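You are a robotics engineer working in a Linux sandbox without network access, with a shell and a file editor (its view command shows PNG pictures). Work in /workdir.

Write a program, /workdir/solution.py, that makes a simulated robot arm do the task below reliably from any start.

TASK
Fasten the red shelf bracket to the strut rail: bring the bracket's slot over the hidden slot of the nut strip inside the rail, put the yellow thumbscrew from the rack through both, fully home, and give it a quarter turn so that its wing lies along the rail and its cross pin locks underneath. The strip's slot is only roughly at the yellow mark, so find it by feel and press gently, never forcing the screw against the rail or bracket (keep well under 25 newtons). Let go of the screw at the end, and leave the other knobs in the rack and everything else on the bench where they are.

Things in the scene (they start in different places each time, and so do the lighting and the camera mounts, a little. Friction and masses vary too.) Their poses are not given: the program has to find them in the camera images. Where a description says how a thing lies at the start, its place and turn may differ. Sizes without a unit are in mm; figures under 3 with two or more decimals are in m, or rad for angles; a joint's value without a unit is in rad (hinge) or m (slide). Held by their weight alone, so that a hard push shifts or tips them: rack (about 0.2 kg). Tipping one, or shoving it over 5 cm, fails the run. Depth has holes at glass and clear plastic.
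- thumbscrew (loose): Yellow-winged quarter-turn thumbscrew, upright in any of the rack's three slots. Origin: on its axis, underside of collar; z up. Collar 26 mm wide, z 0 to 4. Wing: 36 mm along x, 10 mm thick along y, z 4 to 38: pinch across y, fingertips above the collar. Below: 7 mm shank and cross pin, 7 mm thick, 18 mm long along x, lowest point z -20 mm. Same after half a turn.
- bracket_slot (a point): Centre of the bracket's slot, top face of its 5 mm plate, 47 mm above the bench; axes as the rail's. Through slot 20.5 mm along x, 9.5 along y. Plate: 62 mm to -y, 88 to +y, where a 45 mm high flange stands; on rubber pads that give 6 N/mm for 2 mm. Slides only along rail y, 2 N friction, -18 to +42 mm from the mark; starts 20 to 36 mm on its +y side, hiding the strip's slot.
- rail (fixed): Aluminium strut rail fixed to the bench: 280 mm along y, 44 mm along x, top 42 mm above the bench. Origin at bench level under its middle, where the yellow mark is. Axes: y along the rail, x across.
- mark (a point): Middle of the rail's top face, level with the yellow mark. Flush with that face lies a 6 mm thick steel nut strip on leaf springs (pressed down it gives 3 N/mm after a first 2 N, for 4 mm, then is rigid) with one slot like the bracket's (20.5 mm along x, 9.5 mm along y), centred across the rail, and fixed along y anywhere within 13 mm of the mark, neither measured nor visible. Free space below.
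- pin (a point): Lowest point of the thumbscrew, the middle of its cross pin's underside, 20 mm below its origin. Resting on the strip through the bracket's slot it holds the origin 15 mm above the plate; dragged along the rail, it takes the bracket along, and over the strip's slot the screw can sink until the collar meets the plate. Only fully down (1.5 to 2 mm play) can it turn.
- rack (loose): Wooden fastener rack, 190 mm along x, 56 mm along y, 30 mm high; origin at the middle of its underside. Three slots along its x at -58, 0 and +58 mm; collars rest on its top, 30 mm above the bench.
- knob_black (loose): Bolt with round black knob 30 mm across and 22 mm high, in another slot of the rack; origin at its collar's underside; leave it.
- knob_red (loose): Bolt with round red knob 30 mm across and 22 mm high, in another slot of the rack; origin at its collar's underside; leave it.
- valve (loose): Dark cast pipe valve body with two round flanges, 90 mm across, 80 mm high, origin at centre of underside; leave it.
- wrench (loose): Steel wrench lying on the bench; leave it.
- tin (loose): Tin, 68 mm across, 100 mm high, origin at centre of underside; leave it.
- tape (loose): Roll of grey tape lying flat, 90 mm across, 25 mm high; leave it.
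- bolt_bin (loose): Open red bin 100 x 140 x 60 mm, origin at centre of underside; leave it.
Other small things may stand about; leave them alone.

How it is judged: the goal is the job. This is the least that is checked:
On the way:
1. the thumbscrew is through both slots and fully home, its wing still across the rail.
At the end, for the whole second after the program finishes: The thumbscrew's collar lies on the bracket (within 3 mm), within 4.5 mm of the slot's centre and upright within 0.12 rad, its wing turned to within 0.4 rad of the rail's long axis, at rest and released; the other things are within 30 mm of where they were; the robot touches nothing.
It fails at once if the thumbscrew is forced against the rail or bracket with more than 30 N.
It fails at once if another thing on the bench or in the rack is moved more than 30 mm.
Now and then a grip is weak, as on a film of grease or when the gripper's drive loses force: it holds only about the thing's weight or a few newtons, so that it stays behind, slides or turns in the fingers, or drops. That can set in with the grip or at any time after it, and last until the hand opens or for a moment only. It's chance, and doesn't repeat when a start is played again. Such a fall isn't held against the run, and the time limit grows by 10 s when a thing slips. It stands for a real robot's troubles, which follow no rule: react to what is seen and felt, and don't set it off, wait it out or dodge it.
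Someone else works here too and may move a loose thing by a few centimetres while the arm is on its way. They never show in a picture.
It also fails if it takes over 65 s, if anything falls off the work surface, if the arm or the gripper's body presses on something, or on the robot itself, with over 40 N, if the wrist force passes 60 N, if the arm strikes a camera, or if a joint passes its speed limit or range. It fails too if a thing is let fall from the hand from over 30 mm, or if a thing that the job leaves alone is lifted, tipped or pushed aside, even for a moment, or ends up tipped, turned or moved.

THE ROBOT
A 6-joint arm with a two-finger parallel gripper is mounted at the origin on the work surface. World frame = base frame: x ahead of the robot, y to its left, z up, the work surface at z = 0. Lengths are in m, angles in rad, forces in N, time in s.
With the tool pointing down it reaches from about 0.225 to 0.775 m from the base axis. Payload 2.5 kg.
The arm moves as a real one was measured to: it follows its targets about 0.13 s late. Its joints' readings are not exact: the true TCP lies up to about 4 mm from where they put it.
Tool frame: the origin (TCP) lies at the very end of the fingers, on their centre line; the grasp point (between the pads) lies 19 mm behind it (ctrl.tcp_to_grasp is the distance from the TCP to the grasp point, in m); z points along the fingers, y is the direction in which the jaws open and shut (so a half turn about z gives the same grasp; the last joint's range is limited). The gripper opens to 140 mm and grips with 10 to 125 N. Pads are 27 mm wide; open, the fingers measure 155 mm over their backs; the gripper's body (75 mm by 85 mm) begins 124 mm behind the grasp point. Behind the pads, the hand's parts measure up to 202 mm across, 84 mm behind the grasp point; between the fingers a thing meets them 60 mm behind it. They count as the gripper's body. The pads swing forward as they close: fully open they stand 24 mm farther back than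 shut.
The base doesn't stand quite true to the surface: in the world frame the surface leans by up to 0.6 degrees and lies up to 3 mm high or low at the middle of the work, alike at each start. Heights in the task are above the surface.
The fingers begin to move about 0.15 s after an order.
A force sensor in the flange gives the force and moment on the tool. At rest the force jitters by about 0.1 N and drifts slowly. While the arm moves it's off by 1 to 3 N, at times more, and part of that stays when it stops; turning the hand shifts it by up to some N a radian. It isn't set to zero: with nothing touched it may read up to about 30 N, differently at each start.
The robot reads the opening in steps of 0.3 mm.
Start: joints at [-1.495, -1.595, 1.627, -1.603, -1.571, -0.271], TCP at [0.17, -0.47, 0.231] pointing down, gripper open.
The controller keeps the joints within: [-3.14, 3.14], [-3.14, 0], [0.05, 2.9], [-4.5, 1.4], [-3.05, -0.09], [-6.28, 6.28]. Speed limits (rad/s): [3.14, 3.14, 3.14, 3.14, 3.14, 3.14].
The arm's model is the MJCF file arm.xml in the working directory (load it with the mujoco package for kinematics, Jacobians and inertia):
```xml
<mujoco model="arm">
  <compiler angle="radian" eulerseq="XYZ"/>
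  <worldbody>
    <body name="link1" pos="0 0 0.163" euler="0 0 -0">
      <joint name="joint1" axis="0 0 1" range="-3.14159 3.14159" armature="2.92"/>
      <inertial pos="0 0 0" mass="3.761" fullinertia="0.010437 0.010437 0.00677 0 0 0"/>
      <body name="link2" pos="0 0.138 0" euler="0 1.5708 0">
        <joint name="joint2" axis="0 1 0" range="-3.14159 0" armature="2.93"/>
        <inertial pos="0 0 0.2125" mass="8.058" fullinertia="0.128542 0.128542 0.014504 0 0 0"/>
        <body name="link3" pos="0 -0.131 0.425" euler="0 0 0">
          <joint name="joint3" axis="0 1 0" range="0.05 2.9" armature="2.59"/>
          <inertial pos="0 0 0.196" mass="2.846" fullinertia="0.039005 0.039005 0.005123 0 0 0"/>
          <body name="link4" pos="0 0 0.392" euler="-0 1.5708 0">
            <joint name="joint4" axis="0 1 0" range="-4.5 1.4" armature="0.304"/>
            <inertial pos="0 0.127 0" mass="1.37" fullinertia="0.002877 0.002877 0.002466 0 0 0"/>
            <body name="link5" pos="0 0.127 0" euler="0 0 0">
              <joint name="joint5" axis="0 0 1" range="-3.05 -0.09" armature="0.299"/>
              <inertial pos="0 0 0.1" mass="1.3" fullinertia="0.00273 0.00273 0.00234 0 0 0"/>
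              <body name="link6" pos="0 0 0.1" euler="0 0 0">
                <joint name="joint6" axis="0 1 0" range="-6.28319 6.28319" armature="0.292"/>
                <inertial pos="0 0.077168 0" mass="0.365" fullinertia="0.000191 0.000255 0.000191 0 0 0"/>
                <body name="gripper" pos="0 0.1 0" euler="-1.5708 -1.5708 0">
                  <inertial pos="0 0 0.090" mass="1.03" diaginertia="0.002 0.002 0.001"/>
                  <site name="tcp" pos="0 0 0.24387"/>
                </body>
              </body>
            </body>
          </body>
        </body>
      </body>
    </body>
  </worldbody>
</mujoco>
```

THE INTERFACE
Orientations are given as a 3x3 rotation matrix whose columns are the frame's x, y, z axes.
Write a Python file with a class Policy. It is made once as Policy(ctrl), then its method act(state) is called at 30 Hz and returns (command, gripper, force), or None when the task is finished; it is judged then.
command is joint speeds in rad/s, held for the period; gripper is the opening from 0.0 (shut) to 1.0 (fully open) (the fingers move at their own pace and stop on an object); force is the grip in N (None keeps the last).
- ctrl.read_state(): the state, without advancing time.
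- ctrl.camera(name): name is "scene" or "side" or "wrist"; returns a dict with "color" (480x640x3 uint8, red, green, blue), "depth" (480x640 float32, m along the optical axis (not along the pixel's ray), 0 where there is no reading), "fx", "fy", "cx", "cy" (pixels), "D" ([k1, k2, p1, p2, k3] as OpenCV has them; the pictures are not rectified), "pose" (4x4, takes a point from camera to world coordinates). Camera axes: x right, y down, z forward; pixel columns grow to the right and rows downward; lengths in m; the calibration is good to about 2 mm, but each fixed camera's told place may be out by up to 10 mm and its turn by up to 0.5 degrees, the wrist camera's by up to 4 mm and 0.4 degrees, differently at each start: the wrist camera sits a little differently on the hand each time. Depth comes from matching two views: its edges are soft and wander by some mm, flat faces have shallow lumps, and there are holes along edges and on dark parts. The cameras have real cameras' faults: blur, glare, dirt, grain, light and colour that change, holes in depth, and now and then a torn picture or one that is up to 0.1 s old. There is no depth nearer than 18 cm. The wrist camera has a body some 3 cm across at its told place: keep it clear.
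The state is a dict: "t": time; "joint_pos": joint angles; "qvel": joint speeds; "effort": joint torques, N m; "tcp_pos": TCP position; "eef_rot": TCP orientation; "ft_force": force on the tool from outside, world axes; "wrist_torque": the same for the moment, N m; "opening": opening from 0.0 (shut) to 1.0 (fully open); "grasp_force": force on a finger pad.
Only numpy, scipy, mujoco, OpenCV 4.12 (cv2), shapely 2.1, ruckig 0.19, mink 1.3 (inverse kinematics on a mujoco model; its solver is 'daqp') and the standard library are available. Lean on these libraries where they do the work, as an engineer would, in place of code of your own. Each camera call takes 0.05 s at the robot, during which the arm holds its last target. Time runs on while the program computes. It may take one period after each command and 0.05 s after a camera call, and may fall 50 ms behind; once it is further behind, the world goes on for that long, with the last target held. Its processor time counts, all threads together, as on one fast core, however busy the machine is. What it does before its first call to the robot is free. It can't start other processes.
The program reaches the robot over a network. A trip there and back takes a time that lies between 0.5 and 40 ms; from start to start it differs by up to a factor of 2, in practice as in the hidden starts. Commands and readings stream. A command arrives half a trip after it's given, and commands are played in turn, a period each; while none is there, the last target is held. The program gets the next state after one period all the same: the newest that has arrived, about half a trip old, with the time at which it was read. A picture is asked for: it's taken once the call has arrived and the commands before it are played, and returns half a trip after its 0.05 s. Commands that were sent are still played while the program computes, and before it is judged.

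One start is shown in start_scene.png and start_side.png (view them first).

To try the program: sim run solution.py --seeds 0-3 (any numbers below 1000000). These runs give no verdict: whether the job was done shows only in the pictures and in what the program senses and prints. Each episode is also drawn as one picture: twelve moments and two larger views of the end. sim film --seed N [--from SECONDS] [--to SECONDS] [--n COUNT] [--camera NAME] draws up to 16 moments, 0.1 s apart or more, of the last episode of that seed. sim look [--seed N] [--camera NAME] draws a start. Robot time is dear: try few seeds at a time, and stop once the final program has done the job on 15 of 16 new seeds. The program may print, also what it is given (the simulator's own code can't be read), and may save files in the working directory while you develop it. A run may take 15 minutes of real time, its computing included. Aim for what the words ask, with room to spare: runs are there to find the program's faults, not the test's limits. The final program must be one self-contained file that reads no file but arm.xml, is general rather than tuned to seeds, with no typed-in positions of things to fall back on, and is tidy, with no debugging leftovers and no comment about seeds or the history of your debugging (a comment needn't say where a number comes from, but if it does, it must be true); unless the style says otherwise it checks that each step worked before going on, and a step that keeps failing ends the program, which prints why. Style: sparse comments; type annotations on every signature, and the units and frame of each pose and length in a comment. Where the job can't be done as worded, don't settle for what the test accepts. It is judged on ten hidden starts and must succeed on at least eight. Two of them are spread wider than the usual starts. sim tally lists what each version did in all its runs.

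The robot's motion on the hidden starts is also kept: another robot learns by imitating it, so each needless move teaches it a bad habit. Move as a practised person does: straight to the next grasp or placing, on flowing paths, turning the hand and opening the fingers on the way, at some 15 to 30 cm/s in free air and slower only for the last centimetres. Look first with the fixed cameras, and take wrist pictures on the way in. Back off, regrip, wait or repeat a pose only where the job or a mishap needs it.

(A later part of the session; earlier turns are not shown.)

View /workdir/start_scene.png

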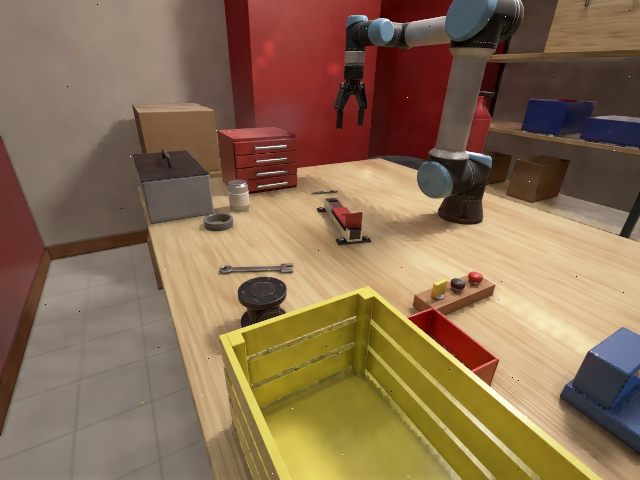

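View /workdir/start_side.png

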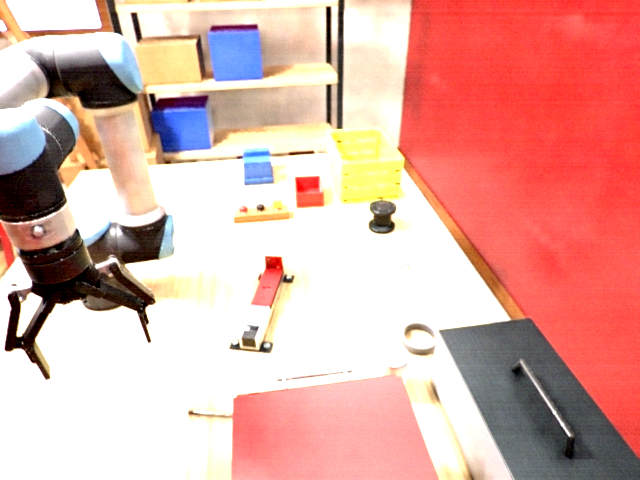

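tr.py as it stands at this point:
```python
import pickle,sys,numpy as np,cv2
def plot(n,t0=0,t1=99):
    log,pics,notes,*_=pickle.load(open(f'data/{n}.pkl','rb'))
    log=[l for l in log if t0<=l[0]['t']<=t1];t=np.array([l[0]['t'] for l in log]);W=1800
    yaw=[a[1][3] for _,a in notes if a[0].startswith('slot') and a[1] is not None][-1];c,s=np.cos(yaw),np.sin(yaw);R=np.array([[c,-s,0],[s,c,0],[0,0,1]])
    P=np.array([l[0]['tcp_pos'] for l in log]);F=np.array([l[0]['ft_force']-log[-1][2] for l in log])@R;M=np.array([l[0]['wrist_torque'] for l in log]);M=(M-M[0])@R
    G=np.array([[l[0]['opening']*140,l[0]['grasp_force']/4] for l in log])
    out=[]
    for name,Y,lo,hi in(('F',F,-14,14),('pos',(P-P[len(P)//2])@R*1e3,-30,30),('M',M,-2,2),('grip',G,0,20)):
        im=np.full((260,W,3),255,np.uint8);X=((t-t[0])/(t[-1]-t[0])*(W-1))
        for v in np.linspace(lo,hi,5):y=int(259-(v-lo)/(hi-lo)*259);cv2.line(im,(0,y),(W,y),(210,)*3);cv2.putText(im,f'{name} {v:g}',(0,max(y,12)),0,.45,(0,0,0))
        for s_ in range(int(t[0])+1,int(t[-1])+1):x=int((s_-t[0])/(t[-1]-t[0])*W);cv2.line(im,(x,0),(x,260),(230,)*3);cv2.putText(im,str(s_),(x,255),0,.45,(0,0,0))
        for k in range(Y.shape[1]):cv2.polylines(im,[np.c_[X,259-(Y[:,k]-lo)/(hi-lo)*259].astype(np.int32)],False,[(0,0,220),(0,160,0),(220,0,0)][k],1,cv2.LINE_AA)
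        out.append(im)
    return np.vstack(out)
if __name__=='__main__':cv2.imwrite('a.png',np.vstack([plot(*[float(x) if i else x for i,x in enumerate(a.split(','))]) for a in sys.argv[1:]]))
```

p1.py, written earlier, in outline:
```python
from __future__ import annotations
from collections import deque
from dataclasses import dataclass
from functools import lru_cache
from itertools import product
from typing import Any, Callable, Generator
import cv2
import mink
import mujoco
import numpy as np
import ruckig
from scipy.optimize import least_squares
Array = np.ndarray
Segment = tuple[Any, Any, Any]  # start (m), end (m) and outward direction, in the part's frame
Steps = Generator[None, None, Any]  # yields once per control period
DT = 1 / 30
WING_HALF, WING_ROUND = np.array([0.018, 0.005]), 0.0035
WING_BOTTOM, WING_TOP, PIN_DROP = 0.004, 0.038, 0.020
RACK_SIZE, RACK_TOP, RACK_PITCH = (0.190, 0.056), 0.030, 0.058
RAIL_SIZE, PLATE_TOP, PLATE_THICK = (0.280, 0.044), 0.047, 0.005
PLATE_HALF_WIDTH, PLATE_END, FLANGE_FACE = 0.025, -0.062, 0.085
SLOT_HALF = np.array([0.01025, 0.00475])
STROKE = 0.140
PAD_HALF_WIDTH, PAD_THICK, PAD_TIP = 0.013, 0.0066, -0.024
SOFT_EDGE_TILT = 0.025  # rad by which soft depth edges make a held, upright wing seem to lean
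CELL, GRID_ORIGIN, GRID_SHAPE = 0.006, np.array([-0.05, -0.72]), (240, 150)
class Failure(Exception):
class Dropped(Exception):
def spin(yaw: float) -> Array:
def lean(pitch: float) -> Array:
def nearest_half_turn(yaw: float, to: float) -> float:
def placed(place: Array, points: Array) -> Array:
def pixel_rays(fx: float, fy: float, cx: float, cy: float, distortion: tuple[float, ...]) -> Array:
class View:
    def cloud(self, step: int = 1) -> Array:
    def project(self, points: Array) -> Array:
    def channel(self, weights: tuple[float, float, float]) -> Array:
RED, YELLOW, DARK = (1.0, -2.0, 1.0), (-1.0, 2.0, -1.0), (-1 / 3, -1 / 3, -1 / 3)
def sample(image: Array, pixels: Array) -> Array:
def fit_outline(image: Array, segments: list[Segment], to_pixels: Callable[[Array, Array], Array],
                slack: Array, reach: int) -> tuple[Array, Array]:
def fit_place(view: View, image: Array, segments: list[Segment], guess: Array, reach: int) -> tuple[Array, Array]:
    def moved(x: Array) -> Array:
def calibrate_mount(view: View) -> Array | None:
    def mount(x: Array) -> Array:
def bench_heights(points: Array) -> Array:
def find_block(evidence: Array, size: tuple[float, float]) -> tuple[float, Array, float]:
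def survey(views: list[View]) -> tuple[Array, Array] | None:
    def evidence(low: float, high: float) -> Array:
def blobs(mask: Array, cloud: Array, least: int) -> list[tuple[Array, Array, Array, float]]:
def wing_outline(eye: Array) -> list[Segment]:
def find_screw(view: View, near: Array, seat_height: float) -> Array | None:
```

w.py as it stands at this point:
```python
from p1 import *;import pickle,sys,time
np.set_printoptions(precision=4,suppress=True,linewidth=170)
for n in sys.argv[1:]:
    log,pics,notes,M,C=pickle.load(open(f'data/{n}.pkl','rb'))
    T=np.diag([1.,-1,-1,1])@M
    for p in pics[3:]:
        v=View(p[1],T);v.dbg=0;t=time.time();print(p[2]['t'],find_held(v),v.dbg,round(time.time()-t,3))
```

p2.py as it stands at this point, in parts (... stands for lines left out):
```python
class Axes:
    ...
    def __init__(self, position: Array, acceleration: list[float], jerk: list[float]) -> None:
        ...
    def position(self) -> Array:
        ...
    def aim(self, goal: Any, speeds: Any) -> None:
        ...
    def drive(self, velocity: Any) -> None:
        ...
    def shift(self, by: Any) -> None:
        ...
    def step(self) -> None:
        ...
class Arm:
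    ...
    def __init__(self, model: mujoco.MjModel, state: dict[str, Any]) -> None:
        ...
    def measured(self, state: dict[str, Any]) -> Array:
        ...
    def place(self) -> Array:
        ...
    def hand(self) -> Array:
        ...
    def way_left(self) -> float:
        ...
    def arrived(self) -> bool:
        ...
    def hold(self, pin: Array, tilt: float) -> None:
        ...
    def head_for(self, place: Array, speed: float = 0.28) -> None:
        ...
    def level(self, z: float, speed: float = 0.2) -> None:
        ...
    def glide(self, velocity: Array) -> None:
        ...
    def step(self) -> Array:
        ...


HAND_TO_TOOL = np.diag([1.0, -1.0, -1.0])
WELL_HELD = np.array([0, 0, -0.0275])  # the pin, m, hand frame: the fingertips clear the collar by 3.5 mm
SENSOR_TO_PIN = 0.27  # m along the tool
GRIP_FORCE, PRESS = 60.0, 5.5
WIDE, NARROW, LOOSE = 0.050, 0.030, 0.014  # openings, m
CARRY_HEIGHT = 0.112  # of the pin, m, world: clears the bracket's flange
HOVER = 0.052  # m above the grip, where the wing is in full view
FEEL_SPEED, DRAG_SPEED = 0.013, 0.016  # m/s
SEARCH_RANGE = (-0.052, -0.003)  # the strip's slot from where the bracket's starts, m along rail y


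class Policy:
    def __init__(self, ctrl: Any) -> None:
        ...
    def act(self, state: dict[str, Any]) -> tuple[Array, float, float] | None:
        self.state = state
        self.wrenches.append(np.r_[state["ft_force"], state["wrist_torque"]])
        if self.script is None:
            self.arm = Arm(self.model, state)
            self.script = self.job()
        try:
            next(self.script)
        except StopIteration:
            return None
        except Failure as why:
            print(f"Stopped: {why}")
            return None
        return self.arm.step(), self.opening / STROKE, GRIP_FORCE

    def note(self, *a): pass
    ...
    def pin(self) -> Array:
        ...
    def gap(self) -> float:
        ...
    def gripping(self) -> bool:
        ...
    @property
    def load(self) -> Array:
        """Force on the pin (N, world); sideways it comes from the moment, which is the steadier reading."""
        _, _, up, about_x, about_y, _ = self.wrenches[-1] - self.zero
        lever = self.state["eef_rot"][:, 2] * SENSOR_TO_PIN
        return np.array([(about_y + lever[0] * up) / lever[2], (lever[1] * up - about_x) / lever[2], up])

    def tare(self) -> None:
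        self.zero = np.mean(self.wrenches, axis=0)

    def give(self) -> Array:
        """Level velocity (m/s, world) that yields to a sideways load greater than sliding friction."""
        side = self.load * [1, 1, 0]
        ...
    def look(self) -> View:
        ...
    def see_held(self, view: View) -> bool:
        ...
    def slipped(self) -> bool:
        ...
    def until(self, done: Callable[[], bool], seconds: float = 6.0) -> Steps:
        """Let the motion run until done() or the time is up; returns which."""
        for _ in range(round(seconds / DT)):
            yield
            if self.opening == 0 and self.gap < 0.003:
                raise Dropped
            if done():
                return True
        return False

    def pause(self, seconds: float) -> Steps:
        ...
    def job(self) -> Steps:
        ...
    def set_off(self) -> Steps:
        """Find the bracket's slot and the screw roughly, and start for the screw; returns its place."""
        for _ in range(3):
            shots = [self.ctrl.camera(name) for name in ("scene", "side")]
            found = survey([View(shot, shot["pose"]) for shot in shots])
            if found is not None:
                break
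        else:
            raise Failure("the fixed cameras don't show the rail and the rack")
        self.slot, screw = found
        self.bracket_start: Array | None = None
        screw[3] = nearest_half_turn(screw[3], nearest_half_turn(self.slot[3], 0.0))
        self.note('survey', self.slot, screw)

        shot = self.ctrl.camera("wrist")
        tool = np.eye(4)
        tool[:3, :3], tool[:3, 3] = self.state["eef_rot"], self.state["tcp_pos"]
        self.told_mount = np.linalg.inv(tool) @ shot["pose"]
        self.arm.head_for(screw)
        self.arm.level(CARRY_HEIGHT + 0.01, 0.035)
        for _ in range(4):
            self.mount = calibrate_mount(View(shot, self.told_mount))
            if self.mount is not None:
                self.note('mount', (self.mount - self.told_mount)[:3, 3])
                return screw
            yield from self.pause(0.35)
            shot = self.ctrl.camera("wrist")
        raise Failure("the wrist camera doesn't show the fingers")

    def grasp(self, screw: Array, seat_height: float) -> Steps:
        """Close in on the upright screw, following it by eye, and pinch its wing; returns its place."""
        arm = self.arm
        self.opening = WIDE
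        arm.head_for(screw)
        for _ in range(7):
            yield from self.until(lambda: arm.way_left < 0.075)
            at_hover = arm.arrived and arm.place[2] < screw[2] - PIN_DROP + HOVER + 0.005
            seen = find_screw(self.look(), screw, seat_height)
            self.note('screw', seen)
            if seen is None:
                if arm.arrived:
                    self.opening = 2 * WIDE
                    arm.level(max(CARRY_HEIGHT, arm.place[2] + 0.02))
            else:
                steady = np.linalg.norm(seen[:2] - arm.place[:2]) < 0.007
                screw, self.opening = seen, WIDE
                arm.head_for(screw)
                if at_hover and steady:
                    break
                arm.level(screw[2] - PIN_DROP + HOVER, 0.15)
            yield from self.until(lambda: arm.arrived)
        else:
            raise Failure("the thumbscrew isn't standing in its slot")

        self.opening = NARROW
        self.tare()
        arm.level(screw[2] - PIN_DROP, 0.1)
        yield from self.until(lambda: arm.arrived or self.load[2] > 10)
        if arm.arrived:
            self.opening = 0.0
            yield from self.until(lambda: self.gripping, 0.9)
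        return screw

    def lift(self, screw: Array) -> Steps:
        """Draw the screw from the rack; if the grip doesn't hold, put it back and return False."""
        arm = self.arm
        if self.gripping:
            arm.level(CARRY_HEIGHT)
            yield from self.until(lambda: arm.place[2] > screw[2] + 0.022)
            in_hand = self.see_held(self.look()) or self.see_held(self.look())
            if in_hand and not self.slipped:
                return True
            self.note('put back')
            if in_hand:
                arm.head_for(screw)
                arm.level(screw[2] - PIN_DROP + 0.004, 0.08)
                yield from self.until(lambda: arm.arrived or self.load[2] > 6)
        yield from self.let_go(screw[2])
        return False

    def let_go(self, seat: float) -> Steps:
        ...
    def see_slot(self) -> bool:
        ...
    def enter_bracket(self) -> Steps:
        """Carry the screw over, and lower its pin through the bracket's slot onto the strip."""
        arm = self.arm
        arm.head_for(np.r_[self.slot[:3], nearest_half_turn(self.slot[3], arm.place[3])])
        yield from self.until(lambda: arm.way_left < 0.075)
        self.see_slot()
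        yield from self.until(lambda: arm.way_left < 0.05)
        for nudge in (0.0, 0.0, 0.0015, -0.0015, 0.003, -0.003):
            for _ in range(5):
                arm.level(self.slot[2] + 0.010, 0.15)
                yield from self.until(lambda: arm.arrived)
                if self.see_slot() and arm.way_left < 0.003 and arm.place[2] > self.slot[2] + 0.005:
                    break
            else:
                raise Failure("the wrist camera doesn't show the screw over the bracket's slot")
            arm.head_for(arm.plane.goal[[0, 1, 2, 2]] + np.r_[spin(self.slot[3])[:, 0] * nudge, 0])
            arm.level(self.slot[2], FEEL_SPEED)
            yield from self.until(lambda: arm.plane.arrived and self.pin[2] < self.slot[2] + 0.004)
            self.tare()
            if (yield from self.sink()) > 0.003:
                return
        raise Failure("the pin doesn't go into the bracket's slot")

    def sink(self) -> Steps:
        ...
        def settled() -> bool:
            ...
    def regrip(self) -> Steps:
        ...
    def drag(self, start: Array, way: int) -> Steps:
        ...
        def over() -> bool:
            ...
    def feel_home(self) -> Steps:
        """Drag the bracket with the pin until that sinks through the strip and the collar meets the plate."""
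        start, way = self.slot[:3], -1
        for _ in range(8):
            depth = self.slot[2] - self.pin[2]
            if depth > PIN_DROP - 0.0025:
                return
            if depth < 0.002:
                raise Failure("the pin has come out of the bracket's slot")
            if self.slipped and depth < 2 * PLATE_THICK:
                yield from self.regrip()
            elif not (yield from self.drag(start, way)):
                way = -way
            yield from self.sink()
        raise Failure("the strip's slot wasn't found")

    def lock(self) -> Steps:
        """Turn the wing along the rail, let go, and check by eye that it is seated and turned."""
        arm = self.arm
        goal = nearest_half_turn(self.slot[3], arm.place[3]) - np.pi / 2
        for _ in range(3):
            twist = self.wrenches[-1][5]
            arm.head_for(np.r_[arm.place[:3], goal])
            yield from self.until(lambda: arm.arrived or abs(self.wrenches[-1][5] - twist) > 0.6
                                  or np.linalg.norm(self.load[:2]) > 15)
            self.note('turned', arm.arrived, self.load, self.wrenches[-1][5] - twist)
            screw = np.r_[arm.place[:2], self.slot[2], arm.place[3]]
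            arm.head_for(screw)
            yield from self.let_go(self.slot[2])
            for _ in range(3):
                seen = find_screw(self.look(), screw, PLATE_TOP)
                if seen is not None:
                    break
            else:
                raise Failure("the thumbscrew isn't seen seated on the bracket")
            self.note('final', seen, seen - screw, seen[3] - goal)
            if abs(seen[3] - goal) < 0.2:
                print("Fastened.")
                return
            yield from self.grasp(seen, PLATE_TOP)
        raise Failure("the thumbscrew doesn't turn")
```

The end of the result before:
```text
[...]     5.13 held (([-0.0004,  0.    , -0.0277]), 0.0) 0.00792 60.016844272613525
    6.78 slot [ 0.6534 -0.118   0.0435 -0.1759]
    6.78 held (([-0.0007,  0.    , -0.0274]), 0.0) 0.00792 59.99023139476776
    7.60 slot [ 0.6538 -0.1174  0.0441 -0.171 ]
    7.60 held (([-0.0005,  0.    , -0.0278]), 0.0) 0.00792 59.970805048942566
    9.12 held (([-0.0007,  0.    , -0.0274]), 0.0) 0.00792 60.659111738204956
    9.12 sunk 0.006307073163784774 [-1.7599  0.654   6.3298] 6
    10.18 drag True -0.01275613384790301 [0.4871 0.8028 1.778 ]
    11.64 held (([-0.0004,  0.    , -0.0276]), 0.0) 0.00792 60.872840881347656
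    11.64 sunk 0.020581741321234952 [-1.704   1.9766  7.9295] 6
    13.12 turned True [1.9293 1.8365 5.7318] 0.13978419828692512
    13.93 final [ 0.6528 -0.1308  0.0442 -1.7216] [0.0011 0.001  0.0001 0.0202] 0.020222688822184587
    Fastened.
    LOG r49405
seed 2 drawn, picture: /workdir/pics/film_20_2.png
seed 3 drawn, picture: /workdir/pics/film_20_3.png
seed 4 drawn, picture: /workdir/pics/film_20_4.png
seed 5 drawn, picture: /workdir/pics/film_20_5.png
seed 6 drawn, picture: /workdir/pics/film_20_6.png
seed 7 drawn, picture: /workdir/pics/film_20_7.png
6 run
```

```bash
cd /workdir; python tr.py r30081,7,18 r23824,4,15.4; cat > w.py <<'E'
import p1;from p1 import *;import pickle,sys,glob
np.set_printoptions(precision=2,suppress=True,linewidth=170)
fb=p1.find_block
def f2(e,size):
    r=fb(e,size);e=e.astype(np.float32).copy();c=((r[1]-GRID_ORIGIN)/CELL).astype(int);e[max(c[1]-22,0):c[1]+22,max(0,c[0]-22):c[0]+22]=-1;r2=fb(e,size);print(round(r[0],2),round(r2[0],2),r2[1],end=' | ');return r
p1.find_block=f2
for f in glob.glob('data/r*.pkl'):
    log,pics,*_=pickle.load(open(f,'rb'));survey([View(p[1],p[1]['pose']) for p in pics if p[0]!='wrist'][:2]);print()
E
python w.py
```

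View /workdir/a.png

```text
2.42 1.22 [0.37 0.25] | 2.7 1.15 [0.59 0.46] | 
2.26 1.15 [0.43 0.29] | 2.64 1.16 [ 0.33 -0.28] | 
2.3 1.36 [0.39 0.29] | 2.62 1.23 [0.6  0.52] | 
2.21 1.11 [0.49 0.14] | 2.58 1.02 [0.59 0.41] | 
2.53 1.14 [0.51 0.27] | 2.44 0.98 [ 0.68 -0.44] | 
2.45 1.17 [0.57 0.08] | 2.47 1.32 [0.59 0.48] | 
2.54 1.04 [0.58 0.18] | 2.69 1.23 [0.61 0.45] | 
2.73 1.17 [0.64 0.17] | 2.42 1.0 [0.46 0.66] | 
Traceback (most recent call last):
  File "/workdir/tr.py", line 16, in <module>
    if __name__=='__main__':cv2.imwrite('a.png',np.vstack([plot(*[float(x) if i else x for i,x in enumerate(a.split(','))]) for a in sys.argv[1:]]))
                                                           ~~~~^^^^^^^^^^^^^^^^^^^^^^^^^^^^^^^^^^^^^^^^^^^^^^^^^^^^^^^^^^^^
  File "/workdir/tr.py", line 6, in plot
    P=np.array([l[0]['tcp_pos'] for l in log]);F=np.array([l[0]['ft_force']-log[-1][2] for l in log])@R;M=np.array([l[0]['wrist_torque'] for l in log]);M=(M-M[0])@R
                                                           ~~~~~~~~~~~~~~~~^~~~~~~~~~~
ValueError: operands could not be broadcast together with shapes (3,) (6,)
```

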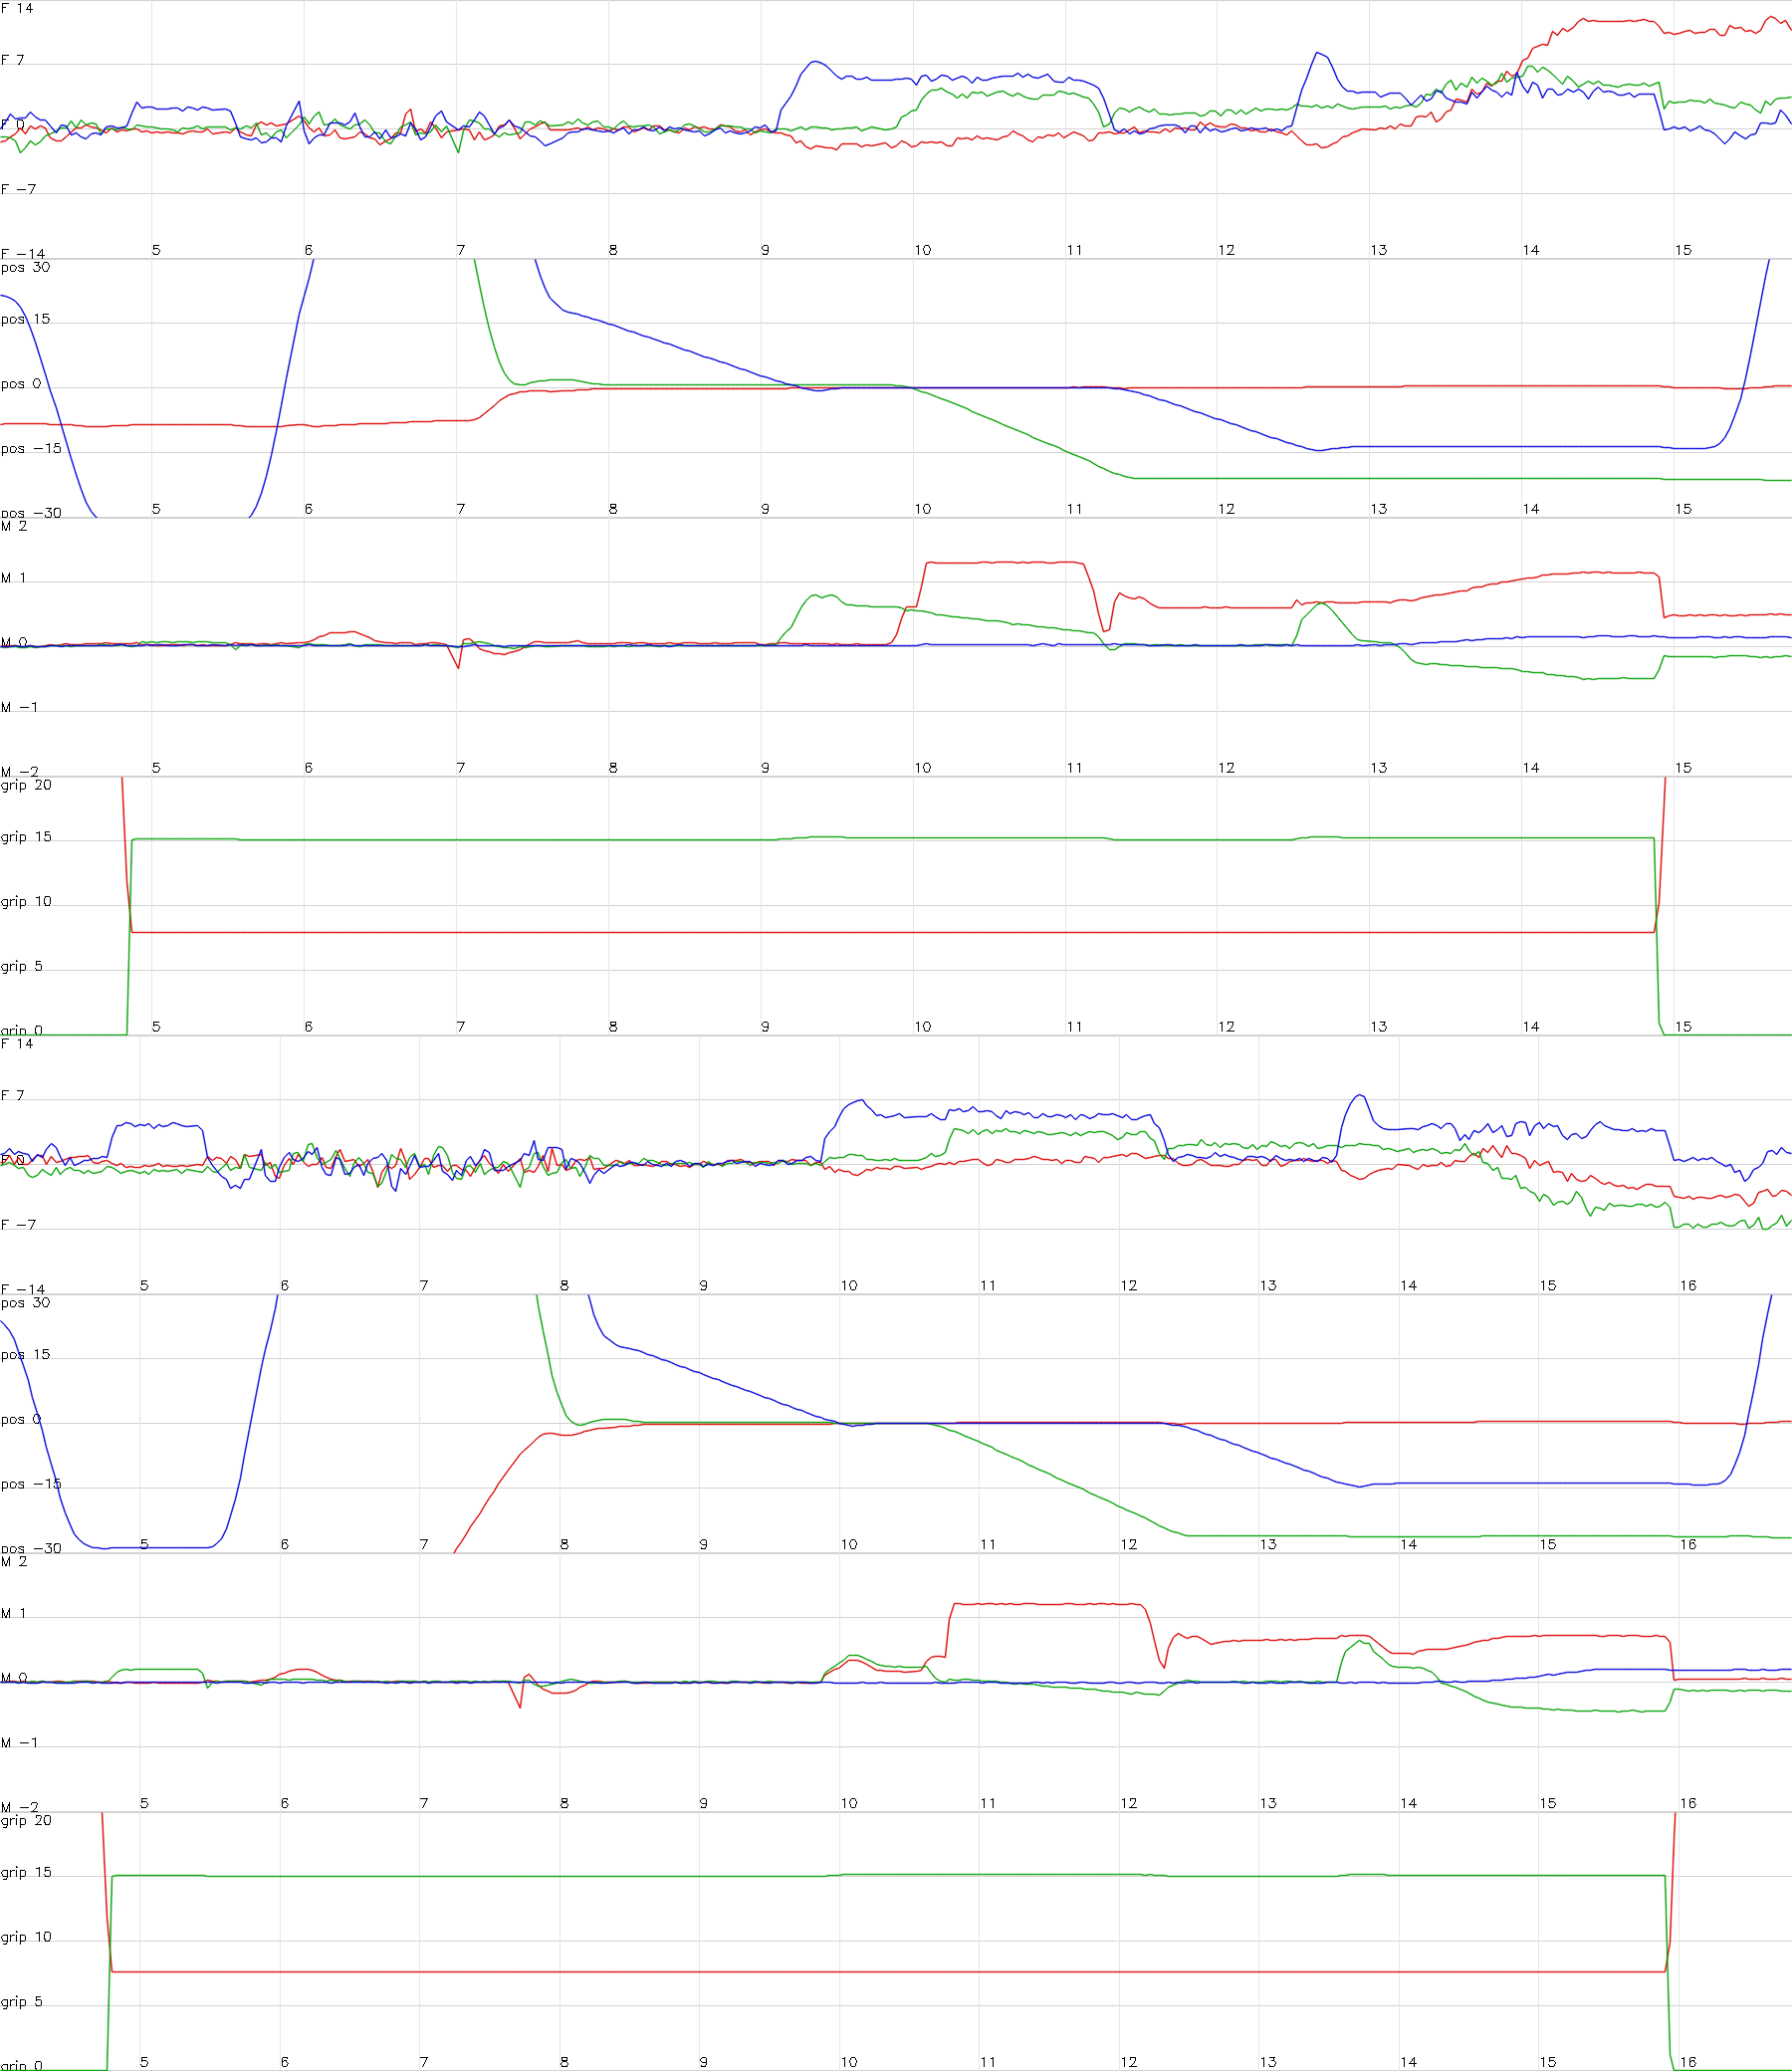

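```bash
cd /workdir; sed -i 's/log\[-1\]\[2\] for/log[-1][2][:3] for/' tr.py; python - <<'E'
import pickle,numpy as np
log=pickle.load(open('data/r30081.pkl','rb'))[0]
for l in log[::4]:
    if 12.3<l[0]['t']<17.4:print(round(l[0]['t'],2),round(l[0]['joint_pos'][5],2),l[0]['wrist_torque'].round(2),round(l[0]['opening']*140,1))
s=open('p2.py').read()
s=s.replace('''            twist = self.wrenches[-1][5]
''','').replace('''arm.arrived or abs(self.wrenches[-1][5] - twist) > 0.6
                                  or np.linalg.norm(self.load[:2]) > 15)
            self.note('turned', arm.arrived, self.load, self.wrenches[-1][5] - twist)''','''arm.arrived or self.snagged)
            self.note('turned', arm.arrived, self.load)''')
s=s.replace('''    def tare(self)''','''    @property
    def snagged(self) -> bool:
        """A jump in twist (its zero drifts as the hand turns), or a heavy sideways load."""
        return abs(self.wrenches[-1][5] - self.wrenches[-3][5]) > 0.35 or np.linalg.norm(self.load[:2]) > 16

    def tare(self)''')
s=s.replace('''            if in_hand:
                arm.head_for(screw)
                arm.level(screw[2] - PIN_DROP + 0.004, 0.08)
                yield from self.until(lambda: arm.arrived or self.load[2] > 6)
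''','''            arm.height.drive([0.0])
            yield from self.pause(0.4)
            nearly_in = screw[2] - PIN_DROP + 0.006
            if self.see_held(self.look()) and self.pin[2] > nearly_in:
                self.tare()
                arm.head_for(screw)
                arm.level(nearly_in, 0.03)
                yield from self.until(lambda: arm.arrived or self.load[2] > 4)
''')
s=s.replace('''            yield from self.until(lambda: arm.way_left < 0.075)
            at_hover''','''            far = arm.way_left > 0.075
            yield from self.until(lambda: arm.way_left < 0.075 if far else arm.arrived)
            at_hover''').replace('''                arm.level(screw[2] - PIN_DROP + HOVER, 0.15)
            yield from self.until(lambda: arm.arrived)
        else:''','''                arm.level(screw[2] - PIN_DROP + HOVER, 0.15)
        else:''')
s=s.replace("start, way = self.slot[:3], -1","start, way, fresh = self.slot[:3], -1, False").replace('''            if self.slipped and depth < 2 * PLATE_THICK:
                yield from self.regrip()''','''            fresh = self.slipped and depth < 2 * PLATE_THICK and not (fresh and self.gripping)
            if fresh:
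                yield from self.regrip()''')
s=s.replace("        self.bracket_start: Array | None = None\n","").replace("CARRY_HEIGHT = 0.112","CARRY_HEIGHT = 0.118").replace("arm.level(CARRY_HEIGHT + 0.01, 0.035)","arm.level(CARRY_HEIGHT, 0.035)")
s=s.replace('''        except Failure as why:
            print(f"Stopped: {why}")''','''        except (Failure, Dropped) as why:
            print(f"Stopped: {why}")''').replace("raise Dropped\n",'raise Dropped("the fingers have shut on nothing")\n')
open('p2.py','w').write(s)
E
cat p1.py p2.py devtail.py > dev.py; sim run dev.py --seeds 8-19 > run.log; sed -i 's/np.float..//g;s/array//g' run.log; grep -v "held ((\[.0.000.,  0.    , -0.02[78].*\]), 0.0) 0.007[59]\|drawn\|printed\|mount" run.log
```

```text
12.42 -0.29 [-0.99  0.23  0.36] 7.9
12.6 -0.29 [-1.06  0.04  0.36] 7.9
12.73 -0.28 [-1.07 -0.22  0.37] 7.9
12.87 -0.2 [-1.05 -0.5   0.28] 7.9
13.0 -0.03 [-0.98 -0.54  0.13] 7.9
13.13 0.16 [-0.91 -0.57 -0.06] 7.9
13.27 0.36 [-0.89 -0.58 -0.26] 7.9
13.4 0.56 [-0.82 -0.58 -0.41] 7.9
13.53 0.72 [-1.41 -0.14 -0.56] 34.3
13.67 0.79 [-1.42 -0.16 -0.62] 49.8
13.8 0.78 [-1.4  -0.16 -0.61] 50.2
13.93 0.77 [-1.4  -0.16 -0.6 ] 50.2
14.07 0.77 [-1.43 -0.15 -0.61] 50.2
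14.31 0.77 [-1.42 -0.15 -0.6 ] 50.2
14.44 0.73 [-1.42 -0.14 -0.57] 50.2
14.57 0.66 [-1.43 -0.13 -0.51] 50.2
14.71 0.62 [-1.45 -0.14 -0.48] 50.2
14.89 0.61 [-1.43 -0.14 -0.48] 50.2
15.03 0.62 [-1.41 -0.16 -0.49] 30.4
15.16 0.63 [-1.41 -0.16 -0.49] 30.0
15.29 0.63 [-1.42 -0.16 -0.5 ] 30.0
15.43 0.63 [-1.43 -0.17 -0.5 ] 30.0
15.56 0.63 [-1.42 -0.16 -0.49] 30.0
15.69 0.63 [-1.42 -0.17 -0.5 ] 20.1
15.82 0.63 [-1.36  0.03 -0.5 ] 7.9
15.96 0.64 [-1.5  -0.16 -0.49] 7.9
16.09 0.72 [-1.5  -0.17 -0.55] 7.9
16.23 0.88 [-1.5  -0.2  -0.68] 7.9
16.36 1.07 [-1.49 -0.21 -0.77] 7.9
16.49 1.22 [-1.48 -0.23 -0.83] 7.9
16.62 1.27 [-1.43 -0.24 -0.84] 7.9
16.76 1.28 [-1.31 -0.18 -0.84] 10.2
16.89 1.28 [-1.32 -0.21 -0.84] 42.6
17.02 1.28 [-1.35 -0.18 -0.84] 50.2
17.16 1.28 [-1.33 -0.2  -0.84] 50.2
17.29 1.28 [-1.33 -0.18 -0.84] 50.2
seed 8: ran (17.57 s, 0.18 s of it while the program computed)
  peaks (forces smoothed over 0.04 s; joint_speed as a share of its limit): {'wrist_N': 8.95, 'joint_speed': 0.47}
    0.00 survey [ 0.5345 -0.0559  0.047   0.1745] [ 0.517   0.153   0.03   -0.1745]
    2.83 screw [ 0.5146  0.1598  0.0301 -0.144 ]
    2.92 screw [ 0.5143  0.1596  0.0299 -0.1528]
    3.61 screw [ 0.514   0.159   0.0297 -0.1791]
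    5.81 slot [ 0.5331 -0.0502  0.0466  0.1687]
    6.59 slot [ 0.5337 -0.0512  0.0466  0.1698]
    6.59 held (([ 0.0036,  0.    , -0.0286]), (-0.07132212876836982)) 0.0075899999999999995 60.11690855026245
    7.88 held (([ 0.0033,  0.    , -0.0286]), (-0.06027633428355862)) 0.00792 60.92263698577881
    7.88 sunk 0.0029471158057590707 [-1.7169  0.6196  7.4443] 6
    8.27 slot [ 0.5336 -0.0508  0.0465  0.168 ]
    9.88 sunk 0.006928793749357724 [-1.7712  0.6353  6.3358] 6
    12.33 drag True -0.03515787011601518 [-0.0018  2.4726  1.0755]
    13.93 held (([ 0.0037,  0.    , -0.0286]), (-0.06832336101673053)) 0.00792 60.98382353782654
    13.93 sunk 0.021361482721925926 [-2.5624  1.9627  7.5756] 9
    15.42 turned True [ 2.4959 -4.4823  6.4554]
    16.22 final [ 0.5429 -0.0858  0.0466 -1.4301] [ 0.0001  0.0009  0.0001 -0.0273] -0.027280415012506554
    Fastened.
    LOG r29532
seed 9: ran (15.38 s, 0.17 s of it while the program computed)
  peaks (forces smoothed over 0.04 s; joint_speed as a share of its limit): {'wrist_N': 9.36, 'joint_speed': 0.47}
    0.00 survey [ 0.4816 -0.0205  0.047   0.1745] [0.601  0.243  0.03   0.2618]
    3.25 screw [0.6132 0.2447 0.028  0.3761]
    3.34 screw [0.613  0.2446 0.0279 0.3703]
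    3.99 screw [0.6117 0.2437 0.0276 0.346 ]
    6.46 slot [ 0.4859 -0.0217  0.0455  0.1646]
    7.28 slot [ 0.4855 -0.0235  0.0464  0.1617]
    8.76 sunk 0.006384289504614754 [-2.0062  0.6348  6.8317] 6
    10.14 drag True -0.01815679032418415 [0.4804 1.1144 2.7534]
    11.74 sunk 0.020727430713756594 [-2.6338  2.0393  7.72  ] 9
    13.23 turned True [-0.2416  2.4437  6.7998]
    14.03 final [ 0.4891 -0.0427  0.0464 -1.436 ] [-0.0003  0.0004  0.     -0.0269] -0.026910649845655943
    Fastened.
    LOG r58859
seed 10: ran (16.7 s, 0.17 s of it while the program computed)
  peaks (forces smoothed over 0.04 s; joint_speed as a share of its limit): {'wrist_N': 7.75, 'joint_speed': 0.47}
    0.00 survey [ 0.6751 -0.0207  0.047  -0.2618] [0.583  0.303  0.03   0.2618]
    3.42 screw [0.5963 0.3009 0.0285 0.2667]
    4.11 screw [0.5951 0.2996 0.0279 0.2634]
    5.53 held (([ 0.    ,  0.    , -0.0279]), 0.0) 0.00792 60.12480139732361
    6.71 slot [ 0.6777 -0.0275  0.0436 -0.2212]
    7.59 slot [ 0.6786 -0.028   0.0443 -0.2176]
    9.11 sunk 0.006474065870750265 [-1.7416  0.3674  6.778 ] 6
    11.59 drag True -0.03570653821921531 [0.7495 1.4339 1.2868]
    13.06 sunk 0.020731937950649745 [-1.8732  1.6653  8.4925] 6
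    14.55 turned True [2.1356 5.2302 5.3858]
    15.35 final [ 0.6716 -0.0638  0.0445 -1.7743] [0.0007 0.0009 0.0002 0.0141] 0.014129917103107292
    Fastened.
    LOG r86045
seed 11: ran (14.93 s, 0.21 s of it while the program computed)
  peaks (forces smoothed over 0.04 s; joint_speed as a share of its limit): {'wrist_N': 8.82, 'joint_speed': 0.47}
    0.00 survey [ 0.481  -0.1725  0.047  -0.2618] [ 0.437   0.252   0.03   -0.2618]
    3.07 screw [ 0.4378  0.2566  0.0298 -0.235 ]
    3.15 screw [ 0.4376  0.2567  0.0296 -0.234 ]
    3.80 screw [ 0.4369  0.2566  0.0296 -0.2317]
    5.22 held (([-0.    ,  0.    , -0.0275]), 0.0) 0.00792 60.30575752258301
    6.78 slot [ 0.4813 -0.1669  0.0468 -0.2876]
    7.59 slot [ 0.4809 -0.1686  0.0466 -0.2859]
    7.59 held (([-0.    ,  0.    , -0.0276]), 0.0) 0.00792 60.300772190093994
    9.11 sunk 0.006030815520320476 [-0.4832  3.2813  5.7045] 6
    9.80 drag True -0.006928983942257457 [0.954  2.1181 1.2304]
    11.30 held (([ 0.    ,  0.    , -0.0275]), 0.0) 0.00792 61.31778359413147
    11.30 sunk 0.020852852421972143 [-1.6104  2.75    9.0705] 6
    12.78 turned True [2.3216 2.3777 6.2387]
    13.58 final [ 0.4786 -0.1766  0.0467 -1.8585] [-0.0001  0.0004  0.0001 -0.0018] -0.0017715374136868522
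    Fastened.
    LOG r63002
seed 12: ran (16.27 s, 0.15 s of it while the program computed)
  peaks (forces smoothed over 0.04 s; joint_speed as a share of its limit): {'wrist_N': 7.92, 'joint_speed': 0.47}
    0.00 survey [ 0.6244 -0.1284  0.047  -0.1745] [0.6401 0.2111 0.03   0.1745]
    3.21 screw [0.6497 0.2191 0.0308 0.1777]
    3.29 screw [0.6495 0.2186 0.0307 0.1818]
    3.94 screw [0.6488 0.2185 0.0299 0.1562]
    6.62 slot [ 0.6331 -0.1295  0.0468 -0.2003]
    6.62 held (([-0.0014,  0.    , -0.0279]), 0.0) 0.0075899999999999995 60.44601917266846
    7.43 slot [ 0.634  -0.131   0.0471 -0.1995]
    8.98 held (([-0.001 ,  0.    , -0.0281]), 0.0) 0.0075899999999999995 61.14345073699951
    8.98 sunk 0.006828633581997333 [-1.4706  0.5191  6.8038] 6
    11.17 drag True -0.030943933854078055 [0.6641 1.7392 0.3016]
    12.63 sunk 0.02124794499066776 [-1.4864  2.3678  8.0133] 6
    14.12 turned True [1.1143 2.1068 5.786 ]
    14.92 final [ 0.6286 -0.1629  0.0474 -1.7719] [ 0.0008  0.0002  0.0003 -0.0016] -0.0015730367996296124
    Fastened.
    LOG r96118
seed 13: ran (14.45 s, 0.2 s of it while the program computed)
  peaks (forces smoothed over 0.04 s; joint_speed as a share of its limit): {'wrist_N': 8.35, 'joint_speed': 0.47}
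    0.00 survey [ 0.6837  0.0179  0.047  -0.1745] [0.539  0.228  0.03   0.2618]
    3.12 screw [0.5425 0.2319 0.0295 0.3479]
    3.21 screw [0.5422 0.2319 0.0295 0.3338]
    3.86 screw [0.5416 0.2306 0.0292 0.3165]
    6.19 slot [ 0.6863  0.0157  0.0447 -0.1503]
    7.01 slot [ 0.6864  0.0158  0.0446 -0.1471]
    8.60 held (([-0.0012,  0.    , -0.0278]), 0.0) 0.0075899999999999995 61.02989315986633
    8.60 sunk 0.006372935490608286 [-1.8048  0.27    5.8839] 6
    9.32 drag True -0.0073016800075511755 [0.5134 1.0743 2.0117]
    10.82 sunk 0.020752176741201597 [-2.4287  0.9217  7.9249] 6
    12.30 turned True [3.0282 2.8957 5.8506]
    13.10 final [ 0.6857  0.0075  0.0447 -1.6988] [0.0006 0.0006 0.0001 0.0191] 0.019082941233538486
    Fastened.
    LOG r78025
seed 14: ran (16.7 s, 0.18 s of it while the program computed)
  peaks (forces smoothed over 0.04 s; joint_speed as a share of its limit): {'wrist_N': 8.79, 'joint_speed': 0.47}
    0.00 survey [ 0.6556 -0.1405  0.047   0.1745] [0.6296 0.2975 0.03   0.4363]
    3.47 screw [0.6445 0.3073 0.0269 0.4812]
    3.59 screw [0.644  0.306  0.0267 0.5186]
    4.24 screw [0.6426 0.3052 0.0265 0.5073]
    7.28 slot [ 0.653  -0.1428  0.0429  0.2114]
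    8.12 slot [ 0.6537 -0.1439  0.0438  0.2102]
    9.64 sunk 0.0063955003687501955 [-1.2082  0.4275  5.638 ] 6
    11.56 drag True -0.02673217145514742 [0.171  0.8096 2.6151]
    13.06 sunk 0.021088912609129772 [-2.7643  2.1148  8.703 ] 6
    14.55 turned True [-0.1656  2.6853  5.3565]
    15.35 final [ 0.6611 -0.1709  0.0437 -1.3051] [ 0.001   0.0008 -0.0001  0.0555] 0.05549957221498092
    Fastened.
    LOG r99359
seed 15: ran (16.65 s, 0.19 s of it while the program computed)
  peaks (forces smoothed over 0.04 s; joint_speed as a share of its limit): {'wrist_N': 8.13, 'joint_speed': 0.47}
    0.00 survey [ 0.6819 -0.0236  0.047  -0.2618] [0.427  0.273  0.03   0.3491]
    3.12 screw [0.43   0.2784 0.0297 0.4466]
    3.20 screw [0.4298 0.2779 0.0295 0.4451]
    3.85 screw [0.4288 0.2766 0.0293 0.436 ]
    6.66 slot [ 0.6874 -0.0223  0.0426 -0.2852]
    7.51 slot [ 0.6879 -0.0216  0.0437 -0.2818]
    8.99 sunk 0.006550190204443418 [-2.2596  0.4323  6.7497] 6
    11.54 drag True -0.036730436425925765 [0.8699 1.9788 0.8264]
    13.01 sunk 0.020398344731003448 [-2.0899  1.6391  8.3339] 6
    14.50 turned True [1.2471 0.8253 5.4805]
    15.30 final [ 0.6789 -0.0583  0.0439 -1.8164] [0.0012 0.0004 0.0002 0.0362] 0.03623628527837042
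    Fastened.
    LOG r29571
seed 16: ran (16.73 s, 0.14 s of it while the program computed)
  peaks (forces smoothed over 0.04 s; joint_speed as a share of its limit): {'wrist_N': 9.18, 'joint_speed': 0.47}
    0.00 survey [ 0.584  -0.2192  0.047  -0.0873] [0.493 0.141 0.03  0.   ]
    2.73 screw [0.4886 0.1418 0.0294 0.0838]
    3.38 screw [0.4875 0.1411 0.0292 0.0775]
    6.15 slot None
    6.97 slot [ 0.5771 -0.2205  0.0453 -0.0971]
    6.97 held (([ 0.    ,  0.    , -0.0277]), 0.0) 0.00792 60.05409479141235
    7.33 slot [ 0.5769 -0.2222  0.0454 -0.0987]
    7.33 held (([ 0.    ,  0.    , -0.0277]), 0.0) 0.00792 60.06333589553833
    8.88 sunk 0.0065462048770250775 [-1.6242  1.894   6.2058] 6
    11.53 drag True -0.03840026710556089 [0.5719 1.0757 2.5278]
    13.09 held (([ 0.    ,  0.    , -0.0278]), 0.0) 0.00792 61.011096239089966
    13.09 sunk 0.02073114940083974 [-2.1227  2.5866  7.8079] 8
    14.58 turned True [0.7756 3.6363 6.1347]
    15.38 final [ 0.5739 -0.2617  0.0455 -1.6509] [0.0006 0.0006 0.0001 0.0186] 0.018631066585255596
    Fastened.
    LOG r10923
seed 17: ran (16.06 s, 0.17 s of it while the program computed)
  peaks (forces smoothed over 0.04 s; joint_speed as a share of its limit): {'wrist_N': 8.25, 'joint_speed': 0.47}
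    0.00 survey [ 0.6331 -0.1529  0.047  -0.0873] [ 0.5381  0.2449  0.03   -0.1745]
    3.16 screw [ 0.5465  0.2488  0.03   -0.0434]
    3.24 screw [ 0.5465  0.2486  0.0299 -0.0416]
    3.89 screw [ 0.5457  0.2481  0.0298 -0.0762]
    6.80 slot [ 0.632  -0.1541  0.0461 -0.0887]
    7.62 slot [ 0.6323 -0.1546  0.0462 -0.0874]
    9.20 sunk 0.006677152111502965 [-2.0707  0.9102  6.2697] 6
    10.92 drag True -0.023447409747782158 [0.5944 0.9315 2.6722]
    12.42 sunk 0.020953672044590543 [-2.4112  2.5275  7.4421] 7
    13.91 turned True [1.9713 0.874  4.7602]
    14.71 final [ 0.6304 -0.1789  0.0463 -1.6672] [ 0.0002  0.0008  0.0001 -0.0091] -0.009057309770328148
    Fastened.
    LOG r79164
seed 18: ran (16.2 s, 0.14 s of it while the program computed)
  peaks (forces smoothed over 0.04 s; joint_speed as a share of its limit): {'wrist_N': 9.82, 'joint_speed': 0.47}
    0.00 survey [ 0.5137 -0.1505  0.047  -0.2618] [ 0.5405  0.2088  0.03   -0.3491]
    3.00 screw [ 0.5467  0.2104  0.0294 -0.332 ]
    3.08 screw [ 0.5465  0.2104  0.0293 -0.3441]
    3.73 screw [ 0.5456  0.2103  0.0288 -0.3358]
    6.47 slot [ 0.5141 -0.152   0.0462 -0.2587]
    7.29 slot [ 0.5145 -0.1527  0.0466 -0.2583]
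    8.84 sunk 0.006682084274430636 [-1.5238  0.8167  6.9504] 6
    11.03 drag True -0.03094401881893567 [0.6883 0.5819 2.7033]
    12.56 held (([-0.    ,  0.    , -0.0276]), 0.0) 0.00792 61.41815185546875
    12.56 sunk 0.020855750849975836 [-1.6889  2.9163  9.124 ] 7
    14.04 turned True [1.9797 1.9449 6.8968]
    14.84 final [ 0.5073 -0.1838  0.0468 -1.8347] [ 0.0006  0.0007  0.0002 -0.0055] -0.005545958501110171
    Fastened.
    LOG r77451
seed 19: ran (14.72 s, 0.22 s of it while the program computed)
  peaks (forces smoothed over 0.04 s; joint_speed as a share of its limit): {'wrist_N': 7.4, 'joint_speed': 0.47}
    0.00 survey [ 0.6083 -0.0596  0.047  -0.2618] [0.631 0.153 0.03  0.   ]
    3.08 screw [ 0.6315  0.1537  0.0286 -0.0013]
    3.76 screw [ 0.6303  0.1529  0.028  -0.0129]
    5.96 slot [ 0.6089 -0.0639  0.0448 -0.2682]
    6.78 slot [ 0.6087 -0.0651  0.0453 -0.2716]
    8.30 sunk 0.00637243730251115 [-1.6743  0.4987  6.4054] 6
    9.62 drag True -0.017002728651628184 [0.5949 0.6671 2.3369]
    11.08 sunk 0.020655789244509146 [-1.5809  1.6772  7.8061] 6
    12.57 turned True [3.4623 2.164  5.3725]
    13.37 final [ 0.6046 -0.0832  0.0454 -1.8279] [0.0007 0.0001 0.0001 0.0145] 0.014497422140704819
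    Fastened.
    LOG r07813
12 run
```

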